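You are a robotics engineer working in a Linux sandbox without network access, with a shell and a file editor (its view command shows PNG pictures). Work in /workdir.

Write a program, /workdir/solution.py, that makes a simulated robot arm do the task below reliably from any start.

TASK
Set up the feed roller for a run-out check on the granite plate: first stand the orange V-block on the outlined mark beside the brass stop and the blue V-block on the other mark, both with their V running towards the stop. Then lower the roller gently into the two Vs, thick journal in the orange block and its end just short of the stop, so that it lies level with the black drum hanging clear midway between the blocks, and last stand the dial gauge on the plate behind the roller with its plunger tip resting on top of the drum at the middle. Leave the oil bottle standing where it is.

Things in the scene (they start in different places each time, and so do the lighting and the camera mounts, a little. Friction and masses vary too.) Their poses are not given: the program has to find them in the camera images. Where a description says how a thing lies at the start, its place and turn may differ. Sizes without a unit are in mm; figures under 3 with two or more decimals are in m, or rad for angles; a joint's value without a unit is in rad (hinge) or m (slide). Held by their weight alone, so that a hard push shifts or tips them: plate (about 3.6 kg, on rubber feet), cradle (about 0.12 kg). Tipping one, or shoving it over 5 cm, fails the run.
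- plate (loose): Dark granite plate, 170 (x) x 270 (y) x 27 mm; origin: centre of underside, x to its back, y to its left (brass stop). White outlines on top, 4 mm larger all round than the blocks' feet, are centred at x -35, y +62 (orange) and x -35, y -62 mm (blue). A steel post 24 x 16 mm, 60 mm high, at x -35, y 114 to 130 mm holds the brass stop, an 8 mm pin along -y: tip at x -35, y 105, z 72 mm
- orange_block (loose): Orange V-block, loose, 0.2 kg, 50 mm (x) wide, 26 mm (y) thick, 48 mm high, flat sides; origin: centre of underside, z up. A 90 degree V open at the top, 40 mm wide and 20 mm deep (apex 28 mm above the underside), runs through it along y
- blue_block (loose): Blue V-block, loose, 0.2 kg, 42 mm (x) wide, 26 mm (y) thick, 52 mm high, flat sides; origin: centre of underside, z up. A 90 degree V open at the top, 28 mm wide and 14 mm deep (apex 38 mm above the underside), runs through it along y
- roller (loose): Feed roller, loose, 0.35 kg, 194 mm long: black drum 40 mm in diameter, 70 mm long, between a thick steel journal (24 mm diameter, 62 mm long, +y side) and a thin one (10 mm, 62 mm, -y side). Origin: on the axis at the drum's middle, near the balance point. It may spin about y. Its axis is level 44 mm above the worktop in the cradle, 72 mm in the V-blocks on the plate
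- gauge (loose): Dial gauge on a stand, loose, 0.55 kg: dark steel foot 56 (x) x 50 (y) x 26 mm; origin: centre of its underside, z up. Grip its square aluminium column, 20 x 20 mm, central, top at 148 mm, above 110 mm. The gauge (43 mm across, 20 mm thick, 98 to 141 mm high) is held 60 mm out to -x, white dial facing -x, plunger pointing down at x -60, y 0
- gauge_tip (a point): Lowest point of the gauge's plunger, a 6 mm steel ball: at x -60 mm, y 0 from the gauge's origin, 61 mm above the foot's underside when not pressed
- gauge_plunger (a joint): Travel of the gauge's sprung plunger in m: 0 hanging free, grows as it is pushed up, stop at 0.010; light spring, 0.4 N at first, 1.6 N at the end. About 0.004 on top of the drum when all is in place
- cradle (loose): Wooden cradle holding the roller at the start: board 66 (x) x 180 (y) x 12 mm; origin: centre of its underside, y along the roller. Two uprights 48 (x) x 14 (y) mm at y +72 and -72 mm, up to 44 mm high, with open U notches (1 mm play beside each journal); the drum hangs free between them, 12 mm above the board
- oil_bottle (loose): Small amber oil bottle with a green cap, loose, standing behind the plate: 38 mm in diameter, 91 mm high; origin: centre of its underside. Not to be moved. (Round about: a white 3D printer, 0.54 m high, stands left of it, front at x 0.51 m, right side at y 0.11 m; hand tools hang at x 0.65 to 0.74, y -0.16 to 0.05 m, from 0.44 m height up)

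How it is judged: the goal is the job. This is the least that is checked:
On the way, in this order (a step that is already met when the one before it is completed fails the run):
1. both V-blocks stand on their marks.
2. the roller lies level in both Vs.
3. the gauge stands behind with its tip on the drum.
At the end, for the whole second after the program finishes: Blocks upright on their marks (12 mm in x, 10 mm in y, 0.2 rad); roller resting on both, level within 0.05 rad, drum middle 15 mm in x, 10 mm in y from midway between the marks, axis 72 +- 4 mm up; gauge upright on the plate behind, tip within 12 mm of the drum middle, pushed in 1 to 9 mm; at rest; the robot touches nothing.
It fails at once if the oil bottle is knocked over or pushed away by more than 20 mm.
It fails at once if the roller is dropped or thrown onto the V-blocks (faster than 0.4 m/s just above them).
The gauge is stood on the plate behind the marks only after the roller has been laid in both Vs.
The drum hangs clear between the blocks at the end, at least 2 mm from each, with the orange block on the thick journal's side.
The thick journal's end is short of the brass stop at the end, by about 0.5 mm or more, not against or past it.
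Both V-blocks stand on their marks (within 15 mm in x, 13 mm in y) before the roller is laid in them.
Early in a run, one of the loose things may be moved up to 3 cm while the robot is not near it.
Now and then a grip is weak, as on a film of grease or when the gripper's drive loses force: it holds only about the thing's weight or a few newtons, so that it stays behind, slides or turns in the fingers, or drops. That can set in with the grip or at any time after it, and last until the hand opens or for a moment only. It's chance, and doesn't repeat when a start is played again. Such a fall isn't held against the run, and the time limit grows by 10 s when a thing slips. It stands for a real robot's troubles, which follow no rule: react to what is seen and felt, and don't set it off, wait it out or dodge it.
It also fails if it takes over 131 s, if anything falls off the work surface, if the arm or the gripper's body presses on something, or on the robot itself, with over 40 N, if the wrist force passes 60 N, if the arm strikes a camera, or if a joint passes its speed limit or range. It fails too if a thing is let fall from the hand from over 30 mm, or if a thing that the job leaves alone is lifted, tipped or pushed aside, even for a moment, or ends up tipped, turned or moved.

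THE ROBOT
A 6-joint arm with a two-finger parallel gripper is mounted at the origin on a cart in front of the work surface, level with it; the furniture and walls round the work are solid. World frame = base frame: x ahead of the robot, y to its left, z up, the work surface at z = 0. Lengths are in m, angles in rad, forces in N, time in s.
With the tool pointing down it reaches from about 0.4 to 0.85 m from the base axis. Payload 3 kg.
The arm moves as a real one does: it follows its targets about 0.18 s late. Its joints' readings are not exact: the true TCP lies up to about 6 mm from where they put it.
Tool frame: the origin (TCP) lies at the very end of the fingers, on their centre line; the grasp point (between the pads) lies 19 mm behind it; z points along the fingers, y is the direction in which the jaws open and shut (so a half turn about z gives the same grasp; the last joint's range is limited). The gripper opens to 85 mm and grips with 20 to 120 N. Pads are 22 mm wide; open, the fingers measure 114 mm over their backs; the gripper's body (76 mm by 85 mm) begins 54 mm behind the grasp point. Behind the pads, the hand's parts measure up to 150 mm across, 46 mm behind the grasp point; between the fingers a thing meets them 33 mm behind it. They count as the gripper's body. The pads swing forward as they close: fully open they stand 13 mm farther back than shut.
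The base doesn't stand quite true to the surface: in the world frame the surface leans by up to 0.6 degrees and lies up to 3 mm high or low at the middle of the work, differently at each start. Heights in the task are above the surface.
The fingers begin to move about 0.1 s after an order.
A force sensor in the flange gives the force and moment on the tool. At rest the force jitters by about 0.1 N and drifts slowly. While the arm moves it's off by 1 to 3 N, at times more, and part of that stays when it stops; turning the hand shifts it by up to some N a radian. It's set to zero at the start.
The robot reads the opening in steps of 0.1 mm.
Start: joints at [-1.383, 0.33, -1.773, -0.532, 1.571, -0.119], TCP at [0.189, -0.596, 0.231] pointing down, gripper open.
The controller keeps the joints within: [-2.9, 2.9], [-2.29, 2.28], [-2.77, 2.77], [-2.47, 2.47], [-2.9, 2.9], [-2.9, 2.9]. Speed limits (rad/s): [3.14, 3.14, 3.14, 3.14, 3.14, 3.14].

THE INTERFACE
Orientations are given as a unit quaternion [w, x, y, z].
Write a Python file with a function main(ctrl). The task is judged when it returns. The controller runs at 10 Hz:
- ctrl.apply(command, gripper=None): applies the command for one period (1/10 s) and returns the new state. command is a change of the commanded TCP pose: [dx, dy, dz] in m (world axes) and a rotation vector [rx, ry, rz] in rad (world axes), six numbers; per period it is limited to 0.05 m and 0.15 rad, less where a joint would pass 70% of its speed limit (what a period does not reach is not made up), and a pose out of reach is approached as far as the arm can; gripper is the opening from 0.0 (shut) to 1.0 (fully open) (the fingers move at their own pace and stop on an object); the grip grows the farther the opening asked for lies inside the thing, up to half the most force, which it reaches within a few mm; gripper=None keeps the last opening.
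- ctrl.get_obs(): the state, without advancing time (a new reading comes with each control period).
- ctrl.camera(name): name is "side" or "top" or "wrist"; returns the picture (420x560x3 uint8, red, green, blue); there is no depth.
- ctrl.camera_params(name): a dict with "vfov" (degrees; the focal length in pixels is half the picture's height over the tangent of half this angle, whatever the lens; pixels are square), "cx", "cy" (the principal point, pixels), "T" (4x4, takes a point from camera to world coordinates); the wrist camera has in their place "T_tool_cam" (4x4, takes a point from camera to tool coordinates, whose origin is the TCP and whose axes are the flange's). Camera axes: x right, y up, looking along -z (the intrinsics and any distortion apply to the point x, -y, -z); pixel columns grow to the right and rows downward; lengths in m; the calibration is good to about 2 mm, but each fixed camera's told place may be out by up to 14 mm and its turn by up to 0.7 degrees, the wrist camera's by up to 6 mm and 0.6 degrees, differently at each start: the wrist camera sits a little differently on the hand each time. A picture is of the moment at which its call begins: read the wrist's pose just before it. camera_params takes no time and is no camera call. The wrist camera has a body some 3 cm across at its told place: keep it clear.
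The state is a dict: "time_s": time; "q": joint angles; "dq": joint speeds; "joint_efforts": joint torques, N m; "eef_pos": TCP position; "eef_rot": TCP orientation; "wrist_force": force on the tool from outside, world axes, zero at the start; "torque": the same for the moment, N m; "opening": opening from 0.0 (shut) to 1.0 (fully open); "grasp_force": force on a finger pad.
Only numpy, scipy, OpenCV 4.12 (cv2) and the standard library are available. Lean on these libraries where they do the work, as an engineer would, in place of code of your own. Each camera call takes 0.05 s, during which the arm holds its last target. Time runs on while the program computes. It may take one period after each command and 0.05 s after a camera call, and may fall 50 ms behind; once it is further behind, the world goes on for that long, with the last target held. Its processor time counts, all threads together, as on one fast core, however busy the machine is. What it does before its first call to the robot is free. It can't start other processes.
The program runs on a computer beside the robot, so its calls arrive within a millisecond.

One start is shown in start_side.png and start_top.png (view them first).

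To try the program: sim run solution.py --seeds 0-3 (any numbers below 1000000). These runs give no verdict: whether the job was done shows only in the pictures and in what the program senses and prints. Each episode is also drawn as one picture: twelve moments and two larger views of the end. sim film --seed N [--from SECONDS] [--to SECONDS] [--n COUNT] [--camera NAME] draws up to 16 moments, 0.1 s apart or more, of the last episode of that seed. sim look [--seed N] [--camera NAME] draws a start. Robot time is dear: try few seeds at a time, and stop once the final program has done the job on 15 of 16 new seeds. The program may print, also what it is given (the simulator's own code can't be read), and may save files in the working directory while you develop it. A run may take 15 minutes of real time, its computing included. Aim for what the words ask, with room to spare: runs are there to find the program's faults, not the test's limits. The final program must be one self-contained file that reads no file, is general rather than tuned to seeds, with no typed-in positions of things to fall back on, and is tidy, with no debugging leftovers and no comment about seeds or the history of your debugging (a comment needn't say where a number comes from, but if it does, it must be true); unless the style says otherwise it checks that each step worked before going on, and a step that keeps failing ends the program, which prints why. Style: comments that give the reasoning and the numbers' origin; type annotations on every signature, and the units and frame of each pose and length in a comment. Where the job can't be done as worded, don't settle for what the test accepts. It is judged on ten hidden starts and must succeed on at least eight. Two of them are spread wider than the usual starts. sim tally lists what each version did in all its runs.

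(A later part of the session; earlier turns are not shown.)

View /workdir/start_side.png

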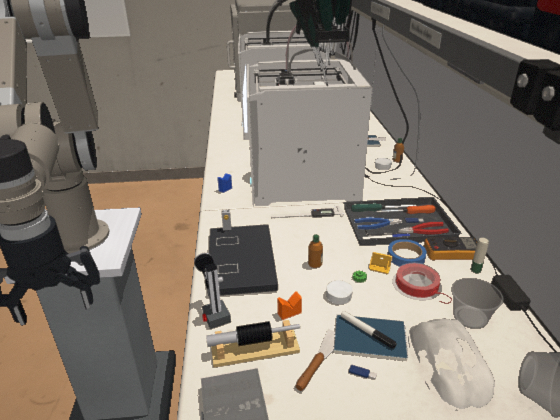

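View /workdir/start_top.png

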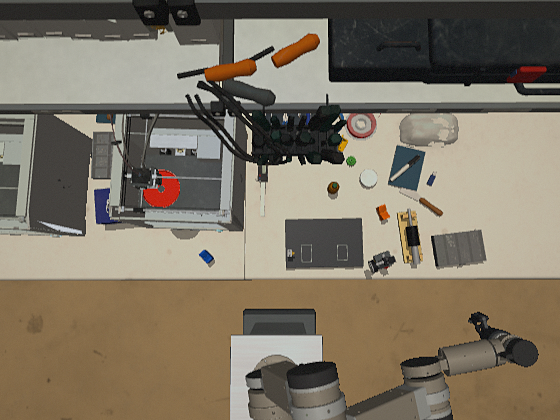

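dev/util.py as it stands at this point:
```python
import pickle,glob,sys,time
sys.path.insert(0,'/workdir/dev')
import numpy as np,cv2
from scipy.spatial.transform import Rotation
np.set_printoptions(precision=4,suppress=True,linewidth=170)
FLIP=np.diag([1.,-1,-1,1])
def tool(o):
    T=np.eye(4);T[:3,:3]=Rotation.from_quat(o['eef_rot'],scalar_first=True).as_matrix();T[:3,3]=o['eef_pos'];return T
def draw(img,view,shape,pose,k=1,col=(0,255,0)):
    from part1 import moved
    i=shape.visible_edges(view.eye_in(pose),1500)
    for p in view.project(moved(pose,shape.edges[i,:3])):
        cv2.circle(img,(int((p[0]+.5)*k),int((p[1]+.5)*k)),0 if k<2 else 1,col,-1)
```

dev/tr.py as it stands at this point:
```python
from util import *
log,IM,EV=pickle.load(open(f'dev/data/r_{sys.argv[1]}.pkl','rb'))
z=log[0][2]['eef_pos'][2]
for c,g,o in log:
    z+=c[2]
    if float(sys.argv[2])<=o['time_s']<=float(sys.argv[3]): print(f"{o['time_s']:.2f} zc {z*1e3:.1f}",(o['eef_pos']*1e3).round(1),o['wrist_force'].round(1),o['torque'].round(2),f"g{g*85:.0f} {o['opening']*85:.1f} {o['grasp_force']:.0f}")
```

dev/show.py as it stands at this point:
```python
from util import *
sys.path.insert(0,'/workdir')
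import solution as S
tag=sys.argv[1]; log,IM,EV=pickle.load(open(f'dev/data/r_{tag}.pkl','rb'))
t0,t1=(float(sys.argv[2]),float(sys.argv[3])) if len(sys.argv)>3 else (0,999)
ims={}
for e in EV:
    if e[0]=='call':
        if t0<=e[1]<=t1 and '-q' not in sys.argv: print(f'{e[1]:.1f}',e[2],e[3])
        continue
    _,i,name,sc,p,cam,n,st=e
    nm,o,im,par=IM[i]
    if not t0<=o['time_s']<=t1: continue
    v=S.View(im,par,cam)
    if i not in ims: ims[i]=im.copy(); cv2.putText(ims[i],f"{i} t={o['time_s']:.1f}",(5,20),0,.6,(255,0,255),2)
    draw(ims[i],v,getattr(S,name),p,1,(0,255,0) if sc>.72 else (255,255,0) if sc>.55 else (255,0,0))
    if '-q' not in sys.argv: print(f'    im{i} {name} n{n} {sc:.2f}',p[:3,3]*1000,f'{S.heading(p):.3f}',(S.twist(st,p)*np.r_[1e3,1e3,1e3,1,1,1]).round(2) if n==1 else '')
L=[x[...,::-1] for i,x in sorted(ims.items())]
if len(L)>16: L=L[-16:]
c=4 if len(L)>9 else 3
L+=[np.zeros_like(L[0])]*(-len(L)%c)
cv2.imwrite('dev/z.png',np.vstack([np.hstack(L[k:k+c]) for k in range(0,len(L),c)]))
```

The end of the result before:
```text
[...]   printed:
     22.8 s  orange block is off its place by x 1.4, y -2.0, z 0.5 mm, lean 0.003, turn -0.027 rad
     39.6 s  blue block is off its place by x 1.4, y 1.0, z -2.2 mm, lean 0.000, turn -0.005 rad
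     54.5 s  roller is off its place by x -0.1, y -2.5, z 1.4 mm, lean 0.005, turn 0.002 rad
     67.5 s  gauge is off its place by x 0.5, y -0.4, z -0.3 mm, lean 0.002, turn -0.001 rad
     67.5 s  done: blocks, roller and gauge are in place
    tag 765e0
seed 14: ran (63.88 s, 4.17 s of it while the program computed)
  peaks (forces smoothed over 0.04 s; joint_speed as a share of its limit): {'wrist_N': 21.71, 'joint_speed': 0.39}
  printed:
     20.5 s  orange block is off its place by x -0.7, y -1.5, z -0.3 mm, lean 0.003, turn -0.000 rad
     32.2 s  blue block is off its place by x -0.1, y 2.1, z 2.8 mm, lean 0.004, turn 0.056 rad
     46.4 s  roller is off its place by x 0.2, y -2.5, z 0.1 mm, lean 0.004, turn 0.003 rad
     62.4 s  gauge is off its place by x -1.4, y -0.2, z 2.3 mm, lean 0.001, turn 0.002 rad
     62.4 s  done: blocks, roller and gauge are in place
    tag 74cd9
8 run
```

```bash
cd /workdir; cat > dev/scan.py <<'E'
from util import *
import os
fs=[f'dev/data/r_{t}.pkl' for t in sys.argv[1:]] or sorted(glob.glob('dev/data/r_*'),key=os.path.getmtime)
for f in fs:
    log,IM,EV=pickle.load(open(f,'rb')); out=[]
    T=np.array([l[2]['time_s'] for l in log]);F=np.array([l[2]['wrist_force'] for l in log]);G=np.array([l[2]['grasp_force'] for l in log]);g=np.array([l[1] for l in log]);op=np.array([l[2]['opening']*85 for l in log])
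    calls=[e for e in EV if e[0]=='call']
    def phase(t): return [c[2] for c in calls if c[1]<=t+1e-6][-1] if t>0.5 else ''
    for i in range(6,len(T)):
        if (g[i-5:i+1]==0).all() and G[i]<45 and G[i-1]>=45: out.append(f'weak@{T[i]:.1f}({G[i]:.0f}N x{np.argmax((G[i:]>45)|(g[i:]>0))})')
        d=np.linalg.norm(F[i]-np.median(F[i-6:i-1],0))
        if d>6.5 and phase(T[i-1]) not in('lower_to_touch','let_go') and np.linalg.norm(F[i]-F[i-1])>4: out.append(f'F@{T[i]:.1f}={d:.0f}({phase(T[i])},g{G[i]:.0f})')
        if g[i]>0 and g[i-1]>0 and g[i-2]>0 and G[i]>1: out.append(f'padtouch@{T[i]:.1f}')
    best={};last={}
    for e in EV:
        if e[0]=='search' and e[1]>2:
            k=(e[1],e[2])
            if k not in best or e[3]>best[k][3]+.08: best[k]=e
    for (i,n),e in best.items():
        o=IM[i][1]
        if e[3]<.66: out.append(f'low:{n}@{o["time_s"]:.0f}={e[3]:.2f}')
        elif n in last and n in('PLATE','CRADLE','BOTTLE') and np.linalg.norm(e[4][:2,3]-last[n][:2,3])>.006: out.append(f'moved:{n}@{o["time_s"]:.0f}={np.linalg.norm(e[4][:2,3]-last[n][:2,3])*1e3:.0f}')
        if e[3]>=.66: last[n]=e[4]
    print(f[11:16],f'pads {EV[0][3]:.2f}',*out)
E
python3 dev/scan.py; python3 dev/tr.py a7731 53 57; python3 dev/tr.py 5ec5d 11 13.6; python3 dev/show.py 81934 -q
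```

View /workdir/dev/z.png

```text
311f8 pads 0.74 F@40.0=9(look_at,g60) F@52.6=7(look_at,g59)
6d312 pads 0.75 weak@13.0(21N x1) F@40.9=10(look_at,g60) F@55.7=7(look_at,g59) low:BOTTLE@6=0.29 low:BOTTLE@25=0.38 low:GAUGE@59=0.62 low:BOTTLE@64=0.64
472cd pads 0.73 F@41.4=11(look_at,g61)
50d56 pads 0.72 weak@24.4(33N x49) F@49.1=8(look_at,g60) moved:BOTTLE@20=6
336ac pads 0.73 F@41.7=9(look_at,g61) F@56.3=8(look_at,g61) low:BOTTLE@35=0.53 low:CRADLE@53=0.45 low:CRADLE@57=0.42
dee42 pads 0.75 F@42.9=10(look_at,g61) F@57.2=9(look_at,g61)
0efb8 pads 0.78 F@40.2=7(look_at,g60) F@57.2=7(look_at,g61)
d19f3 pads 0.74 F@37.6=8(look_at,g60)
9c996 pads 0.75 F@39.3=9(look_at,g60) F@55.4=7(look_at,g61) low:BLUE@3=0.48
5ec5d pads 0.76 F@11.7=9(look_at,g3) weak@12.2(34N x11) F@18.9=9(look_at,g3) F@44.7=7(look_at,g59) F@45.1=10(look_at,g60) moved:BOTTLE@27=7 low:CRADLE@72=0.64
a7731 pads 0.73 F@36.6=9(look_at,g61) F@64.0=7(look_at,g60)
419c5 pads 0.75 F@42.6=7(look_at,g59) F@43.0=10(look_at,g60) F@59.0=8(look_at,g61) moved:BOTTLE@22=8
81934 pads 0.76 F@41.7=12(look_at,g60) F@42.1=8(look_at,g60) F@42.2=15(look_at,g60) F@58.9=7(look_at,g62) moved:BOTTLE@49=7
74cd9 pads 0.72 F@37.3=9(look_at,g61) F@53.0=7(look_at,g60) low:ORANGE@8=0.56 low:CRADLE@10=0.54 low:CRADLE@22=0.62
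765e0 pads 0.72 F@45.5=9(look_at,g60) low:ORANGE@34=0.59
53.03 zc 128.0 [429.6 304.3 140.3] [-3.5 -2.1 -0.5] [-0.04  0.07  0.05] g36 36.1 0
53.13 zc 121.7 [429.3 304.1 133.6] [-3.5 -1.  -0. ] [-0.04  0.08  0.04] g36 36.1 0
53.23 zc 118.8 [429.1 304.  127.4] [-2.8 -2.4 -0.7] [-0.04  0.07  0.04] g36 36.1 0
53.33 zc 118.8 [429.  303.9 123. ] [-3.3 -2.6  0. ] [-0.04  0.08  0.05] g36 36.1 0
53.43 zc 118.8 [428.9 303.8 120.8] [-3.1 -2.1  0.3] [-0.04  0.08  0.04] g36 36.1 0
53.53 zc 118.8 [428.9 303.8 120. ] [-3.3 -2.2  0.5] [-0.04  0.08  0.05] g36 36.1 0
53.63 zc 118.8 [428.9 303.8 119.7] [-3.5 -2.2  0.5] [-0.04  0.08  0.05] g36 36.1 0
53.73 zc 118.8 [428.9 303.8 119.5] [-3.3 -2.5  0.7] [-0.04  0.09  0.04] g0 36.1 0
53.83 zc 118.8 [428.9 303.8 119.5] [-3.4 -2.3  0.6] [-0.04  0.09  0.04] g0 22.8 0
53.93 zc 118.8 [429.  303.9 119.7] [-3.4 -1.9  1. ] [0.05 0.01 0.06] g0 19.0 61
54.03 zc 118.8 [429.  303.9 119.7] [-3.3 -1.9  1.4] [ 0.12 -0.08 -0.  ] g0 19.0 61
54.13 zc 120.5 [429.  303.9 119.6] [-3.2 -2.1 -0.3] [ 0.09 -0.1   0.05] g0 19.6 21
54.23 zc 124.8 [429.  303.9 119.6] [-3.2 -2.  -0.9] [ 0.07 -0.1   0.05] g0 19.7 16
54.33 zc 129.2 [427.7 303.2 119.8] [-3.2 -2.3 -1.7] [ 0.01 -0.05  0.04] g0 19.7 14
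54.43 zc 130.8 [426.2 302.4 122.4] [-2.4 -1.7 -1.3] [ 0.1  -0.22  0.04] g0 19.7 13
54.53 zc 130.8 [426.7 302.4 126. ] [-4.2 -2.5 -1.1] [-0.14  0.27  0.04] g0 19.7 12
54.63 zc 130.8 [427.5 302.8 128.6] [-3.9 -2.4 -1.6] [-0.13  0.21  0.05] g0 19.6 16
54.73 zc 130.8 [428.1 303.1 129.9] [-3.7 -3.2 -2.2] [-0.12  0.21  0.05] g0 19.6 16
54.83 zc 130.8 [428.4 303.3 130.6] [-3.9 -2.8 -2.6] [-0.13  0.21  0.04] g0 19.6 16
55.42 zc 134.0 [428.9 303.5 131.6] [-4.  -2.7 -2.7] [-0.12  0.19  0.05] g0 19.6 16
55.52 zc 143.4 [428.9 303.5 133.7] [-3.7 -2.1 -2.5] [-0.11  0.18  0.04] g0 19.5 16
55.62 zc 159.1 [428.9 303.5 139.9] [-3.8 -2.2 -3.3] [-0.12  0.19  0.04] g0 19.5 16
55.72 zc 181.1 [429.1 303.6 151.4] [-4.7 -3.3 -3.1] [-0.11  0.18  0.04] g0 18.9 15
55.82 zc 203.1 [429.7 303.9 168.4] [-4.1 -2.3 -1.7] [-0.05  0.06  0.05] g0 3.9 0
55.92 zc 203.1 [430.  304.1 186.6] [-2.8 -2.   1.7] [-0.05  0.06  0.05] g40 0.0 0
56.02 zc 203.1 [429.8 304.  197.2] [-2.5 -1.6  0.1] [-0.05  0.07  0.05] g40 13.3 0
56.12 zc 203.1 [429.3 303.7 201.2] [-3.7 -1.7 -0.3] [-0.05  0.07  0.04] g40 28.2 0
56.22 zc 203.1 [429.  303.6 202.7] [-3.4 -2.6 -0.4] [-0.05  0.07  0.05] g40 39.8 0
56.32 zc 203.1 [429.  303.5 203.2] [-3.1 -2.3 -0.6] [-0.05  0.07  0.05] g40 40.0 0
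56.42 zc 205.8 [428.9 303.5 203.6] [-3.2 -2.5 -0.8] [-0.05  0.06  0.05] g40 40.0 0
56.52 zc 214.2 [428.9 303.5 205.6] [-3.8 -2.8 -1.1] [-0.06  0.06  0.05] g40 40.0 0
56.62 zc 228.1 [428.9 303.5 211.1] [-3.1 -2.5 -1.2] [-0.05  0.07  0.04] g40 40.0 0
56.72 zc 242.0 [429.  303.6 220.9] [-2.5 -2.9 -1. ] [-0.05  0.07  0.04] g40 40.0 0
56.82 zc 250.3 [429.1 303.6 232.7] [-2.7 -3.1  0.2] [-0.05  0.07  0.05] g40 40.0 0
56.92 zc 253.1 [429.1 303.6 242.8] [-3.  -2.6 -0.1] [-0.05  0.06  0.05] g40 40.0 0
11.06 zc 9.7 [ 416.  -268.6   16.9] [ 7.   3.3 -1. ] [-0.   -0.   -0.03] g66 66.0 0
11.16 zc 9.7 [ 415.5 -268.3   12.3] [ 6.7  3.8 -0.5] [ 0.01  0.01 -0.04] g66 66.0 0
11.26 zc 9.7 [ 416.4 -269.    10.7] [7.  3.7 0.2] [ 0.   -0.01 -0.05] g66 66.0 0
11.36 zc 9.7 [ 416.9 -269.5   10.3] [ 6.9  2.8 -0.2] [ 0.   -0.   -0.04] g66 66.0 0
11.46 zc 9.7 [ 417.3 -269.8   10.2] [6.8 3.4 0.1] [ 0.   -0.   -0.04] g66 66.0 0
11.56 zc 9.7 [ 417.5 -270.    10.2] [ 6.9  3.4 -0. ] [ 0.   -0.01 -0.04] g0 66.0 0
11.66 zc 9.7 [ 417.6 -270.1   10.2] [2.3 7.4 5.9] [ 0.86  0.84 -0.03] g0 53.0 3
11.76 zc 9.7 [ 417.8 -270.3   10.5] [ 6.6  3.3 -0.9] [-0.05  0.   -0.05] g0 49.2 62
11.86 zc 9.7 [ 417.8 -270.3   10.5] [ 6.9  3.  -0.9] [-0.04 -0.03 -0.04] g0 49.2 62
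11.96 zc 11.3 [ 417.8 -270.3   10.5] [ 6.7  3.2 -1. ] [-0.03 -0.03 -0.04] g0 49.2 62
12.06 zc 15.7 [ 417.8 -270.3   10.5] [ 6.7  3.2 -1.4] [-0.03 -0.02 -0.04] g0 49.2 62
12.16 zc 20.1 [ 417.9 -270.4   12.4] [ 5.4  4.1 -2.1] [ 0.02  0.01 -0.03] g0 49.4 34
12.26 zc 21.7 [ 418.5 -271.    16.7] [ 6.5  2.7 -0.8] [-0.06 -0.05 -0.04] g0 49.6 14
12.36 zc 21.7 [ 419.2 -271.5   20.4] [ 7.   3.5 -0.9] [ 0.01  0.01 -0.04] g0 49.6 12
12.46 zc 21.7 [ 419.5 -271.8   22.2] [ 6.9  3.4 -1.1] [ 0.02  0.   -0.04] g0 49.6 11
12.56 zc 21.7 [ 419.3 -271.6   22.9] [ 7.1  3.3 -0.6] [-0.08 -0.11 -0.04] g0 49.6 14
12.66 zc 21.7 [ 418.7 -271.1   22.8] [7.2 2.8 0.7] [-0.13 -0.16 -0.03] g0 49.6 15
12.81 zc 25.1 [ 418.1 -270.6   22.9] [ 7.4  2.8 -1. ] [-0.07 -0.08 -0.03] g0 49.6 15
12.91 zc 35.4 [ 417.8 -270.3   24.8] [ 7.6  3.3 -3.1] [-0.03 -0.05 -0.05] g0 49.6 15
13.01 zc 52.6 [ 417.8 -270.3   31.6] [ 7.2  1.9 -3. ] [ 0.01 -0.01 -0.03] g0 49.4 15
13.11 zc 62.8 [ 417.9 -270.4   43. ] [ 7.4  3.7 -2.3] [ 0.04  0.02 -0.04] g0 49.2 15
13.21 zc 66.3 [ 418.1 -270.6   54.2] [ 5.9  2.8 -1.5] [ 0.01 -0.02 -0.04] g0 40.2 0
13.31 zc 66.3 [ 417.9 -270.4   61.3] [7.1 4.2 0.5] [ 0.01 -0.01 -0.04] g52 24.3 0
13.41 zc 66.3 [ 417.7 -270.2   64.6] [6.6 2.8 0.1] [ 0.01 -0.02 -0.04] g52 37.6 0
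13.51 zc 66.3 [ 417.5 -270.1   65.9] [ 7.3  2.8 -0.4] [ 0.   -0.02 -0.04] g52 51.4 0
```

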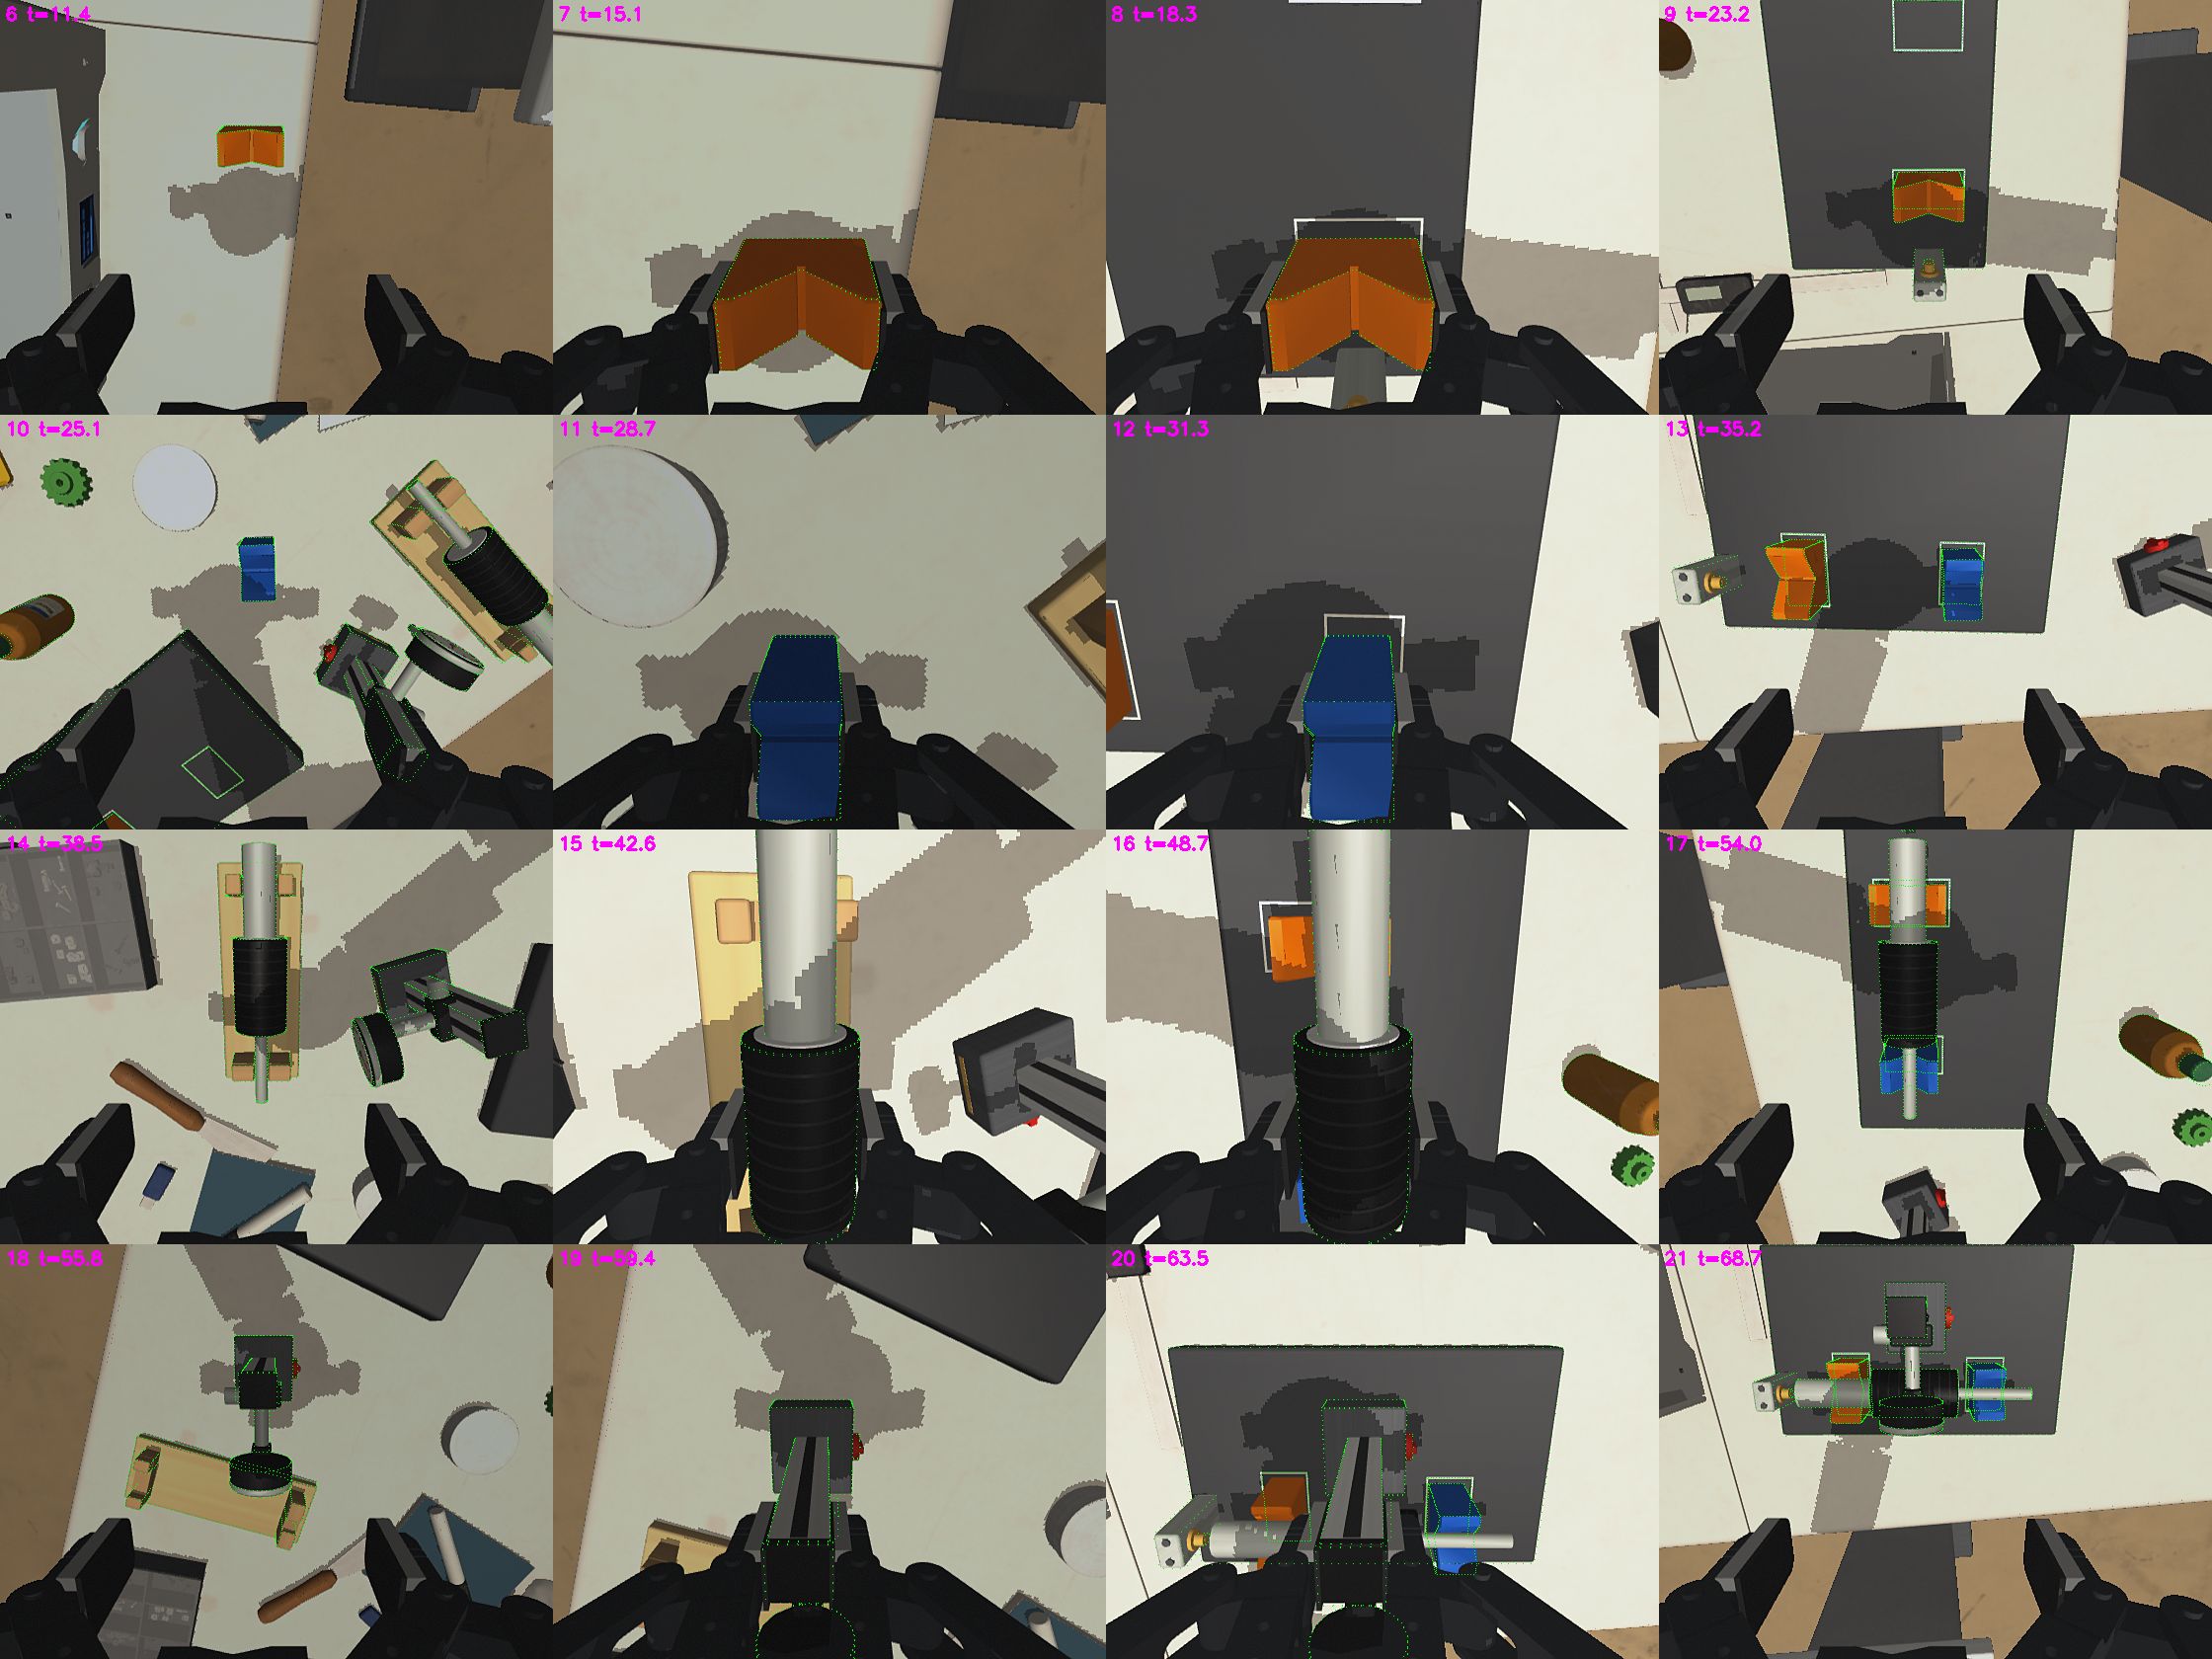

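```bash
cd /workdir; for a in "74cd9 7 11" "765e0 33 35" "9c996 2 4" "336ac 34 36"; do python3 dev/show.py $a; set -- $a; cp dev/z.png dev/z_$1.png; done; python3 dev/tr.py 50d56 24.2 29.6 | awk 'NR%3==0'; python3 - <<'E'
import cv2,numpy as np
I=[cv2.imread(f'/workdir/dev/z_{t}.png')[:420] for t in ('74cd9','765e0','9c996','336ac')]
cv2.imwrite('/workdir/dev/z.png',np.vstack([I[0],np.hstack([x[:,:560] for x in I[1:]])]))
E
```

View /workdir/dev/z.png

```text
    im5 ORANGE n1 0.56 [ 464.8992 -318.171    -1.3522] 0.682 [ 1.6  -2.79 -0.7  -0.   -0.   -0.  ]
    im5 ORANGE n9 0.56 [ 464.8935 -318.1944   -1.386 ] 0.681 
    im5 PLATE n1 0.94 [502.2051 -64.6411   1.6578] 0.117 [-0.2   1.12  0.42 -0.   -0.   -0.  ]
7.7 pick ['orange block']
7.7 look_at ['']
    im6 ROLLER n1 0.83 [ 494.9128 -455.0004   45.7833] 1.180 [ 0.28 -0.82 -0.3  -0.   -0.   -0.01]
    im6 ORANGE n1 0.87 [ 464.0198 -315.9243   -0.1213] 0.685 [ 0.72 -0.54  0.53 -0.   -0.    0.  ]
    im6 BLUE n1 0.93 [ 555.939  -323.3646   -0.3005] 2.017 [ 1.18 -1.52  0.38 -0.   -0.    0.04]
    im6 CRADLE n1 0.54 [ 496.069  -452.9968    3.7749] 1.199 [ 1.    2.25 -0.17 -0.   -0.    0.01]
    im6 CRADLE n9 0.58 [ 495.0957 -455.1952    1.657 ] 1.178 
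33.8 measure_held ['blue block']
    im12 BLUE n1 0.75 [ 452.5882 -158.9531  105.613 ] -3.073 [-0.03  0.09  0.31 -0.01 -0.   -0.  ]
    im12 BLUE n1 0.75 [ 452.589  -159.0563  105.2918] -3.072 [-0.03 -0.01 -0.02  0.   -0.   -0.  ]
    im12 ORANGE n1 0.59 [445.7458 -36.049   28.8913] 0.079 [ 0.07  1.18 -0.9  -0.   -0.    0.04]
    im12 ORANGE n9 0.58 [444.6652 -36.56    30.8961] 0.072 
    im12 PLATE n1 0.91 [481.8526 -93.526    2.4855] 0.070 [-1.63  1.23  0.1  -0.    0.01 -0.  ]
34.3 lower_to_touch ['']
    im3 ROLLER n9 0.94 [ 474.4805 -465.2658   47.0951] 1.536 
    im3 ORANGE n9 0.72 [ 391.6579 -364.9904    1.0925] 2.338 
    im3 BLUE n9 0.48 [ 557.4156 -333.1759   -0.1685] 1.629 
    im3 CRADLE n9 0.82 [ 474.3438 -466.4412    4.0377] 1.536 
3.3 look_at ['']
    im13 GAUGE n1 0.76 [ 494.3333 -374.3471    2.4994] 3.095 [ 4.59 -2.08 -1.09 -0.    0.    0.01]
    im13 BOTTLE n1 0.53 [ 698.6635 -215.0512    2.5465] -0.008 [ 4.97 -1.85  0.23 -0.   -0.    0.04]
    im13 BOTTLE n1 0.53 [ 698.6382 -215.043     2.5829] -0.009 [ 4.95 -1.84  0.27 -0.   -0.    0.04]
    im13 ORANGE n1 0.87 [444.8161 -94.0291  30.443 ] 0.054 [-0.17 -1.24 -0.89  0.   -0.    0.  ]
    im13 BLUE n1 0.88 [ 450.1186 -217.1168   30.1955] 0.016 [ 0.55 -0.86  0.52 -0.   -0.   -0.02]
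    im13 PLATE n1 0.94 [ 481.8217 -154.3532    4.6226] 0.034 [-0.53 -1.26 -0.48 -0.    0.   -0.  ]
35.4 pick ['roller']
35.4 look_at ['']
24.45 zc 15.9 [ 556.5 -392.3   10.5] [-2.1 -0.7 -1.8] [-0.01  0.02  0.01] g0 25.5 33
24.75 zc 21.9 [ 557.2 -393.    19.5] [-1.6 -1.  -2. ] [-0.01  0.03  0.  ] g0 25.5 32
25.05 zc 21.9 [ 557.7 -393.4   23.3] [-1.9 -0.2 -2.4] [-0.01  0.03  0.01] g0 25.5 32
25.40 zc 48.5 [ 556.6 -392.5   32.3] [-1.5 -0.2 -2.3] [-0.01  0.02  0.01] g0 25.5 32
25.70 zc 52.4 [ 554.9 -389.8   51. ] [-1.4 -2.6 -1.6] [-0.08 -0.02 -0.  ] g0 25.5 32
26.00 zc 52.4 [ 533.3 -351.9   50.5] [-1.6 -0.6 -3.4] [-0.05 -0.    0.  ] g0 25.5 32
26.30 zc 52.4 [ 498.6 -289.9   50.6] [ 0.1 -0.4 -2.2] [-0.02  0.01 -0.  ] g0 25.5 32
26.60 zc 52.4 [ 463.9 -228.5   50.7] [-0.6 -1.3 -0.8] [0.03 0.03 0.  ] g0 25.5 32
26.90 zc 52.4 [ 449.1 -202.6   51.4] [-1.3 -0.2 -2.4] [0.02 0.02 0.  ] g0 25.5 32
27.20 zc 52.4 [ 448.4 -201.4   52.6] [-1.5 -0.5 -2.5] [-0.    0.02 -0.01] g0 25.5 32
27.55 zc 52.4 [ 448.4 -201.3   52.8] [-1.4 -0.2 -2.7] [-0.    0.01 -0.  ] g0 25.5 32
27.85 zc 45.1 [ 449.5 -202.    54. ] [-1.  -0.6 -1.3] [-0.   -0.01 -0.  ] g0 25.5 32
28.15 zc 40.5 [ 448.5 -201.4   44.6] [-0.8  0.  -2.3] [0.02 0.02 0.  ] g0 25.5 32
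28.45 zc 38.8 [ 448.  -201.1   40.4] [-0.9  0.3 -1.8] [ 0.    0.01 -0.  ] g0 25.5 32
28.75 zc 37.3 [ 447.9 -201.    38.6] [-0.8  0.2 -1.5] [ 0.01  0.01 -0.01] g0 25.5 32
29.05 zc 35.8 [ 447.8 -200.9   37. ] [-1.3  0.2 -1.7] [0.01 0.01 0.  ] g0 25.5 32
29.35 zc 36.4 [ 447.8 -200.9   35.8] [-1.5  1.6  2.3] [ 0.3   0.04 -0.01] g0 25.5 32
```

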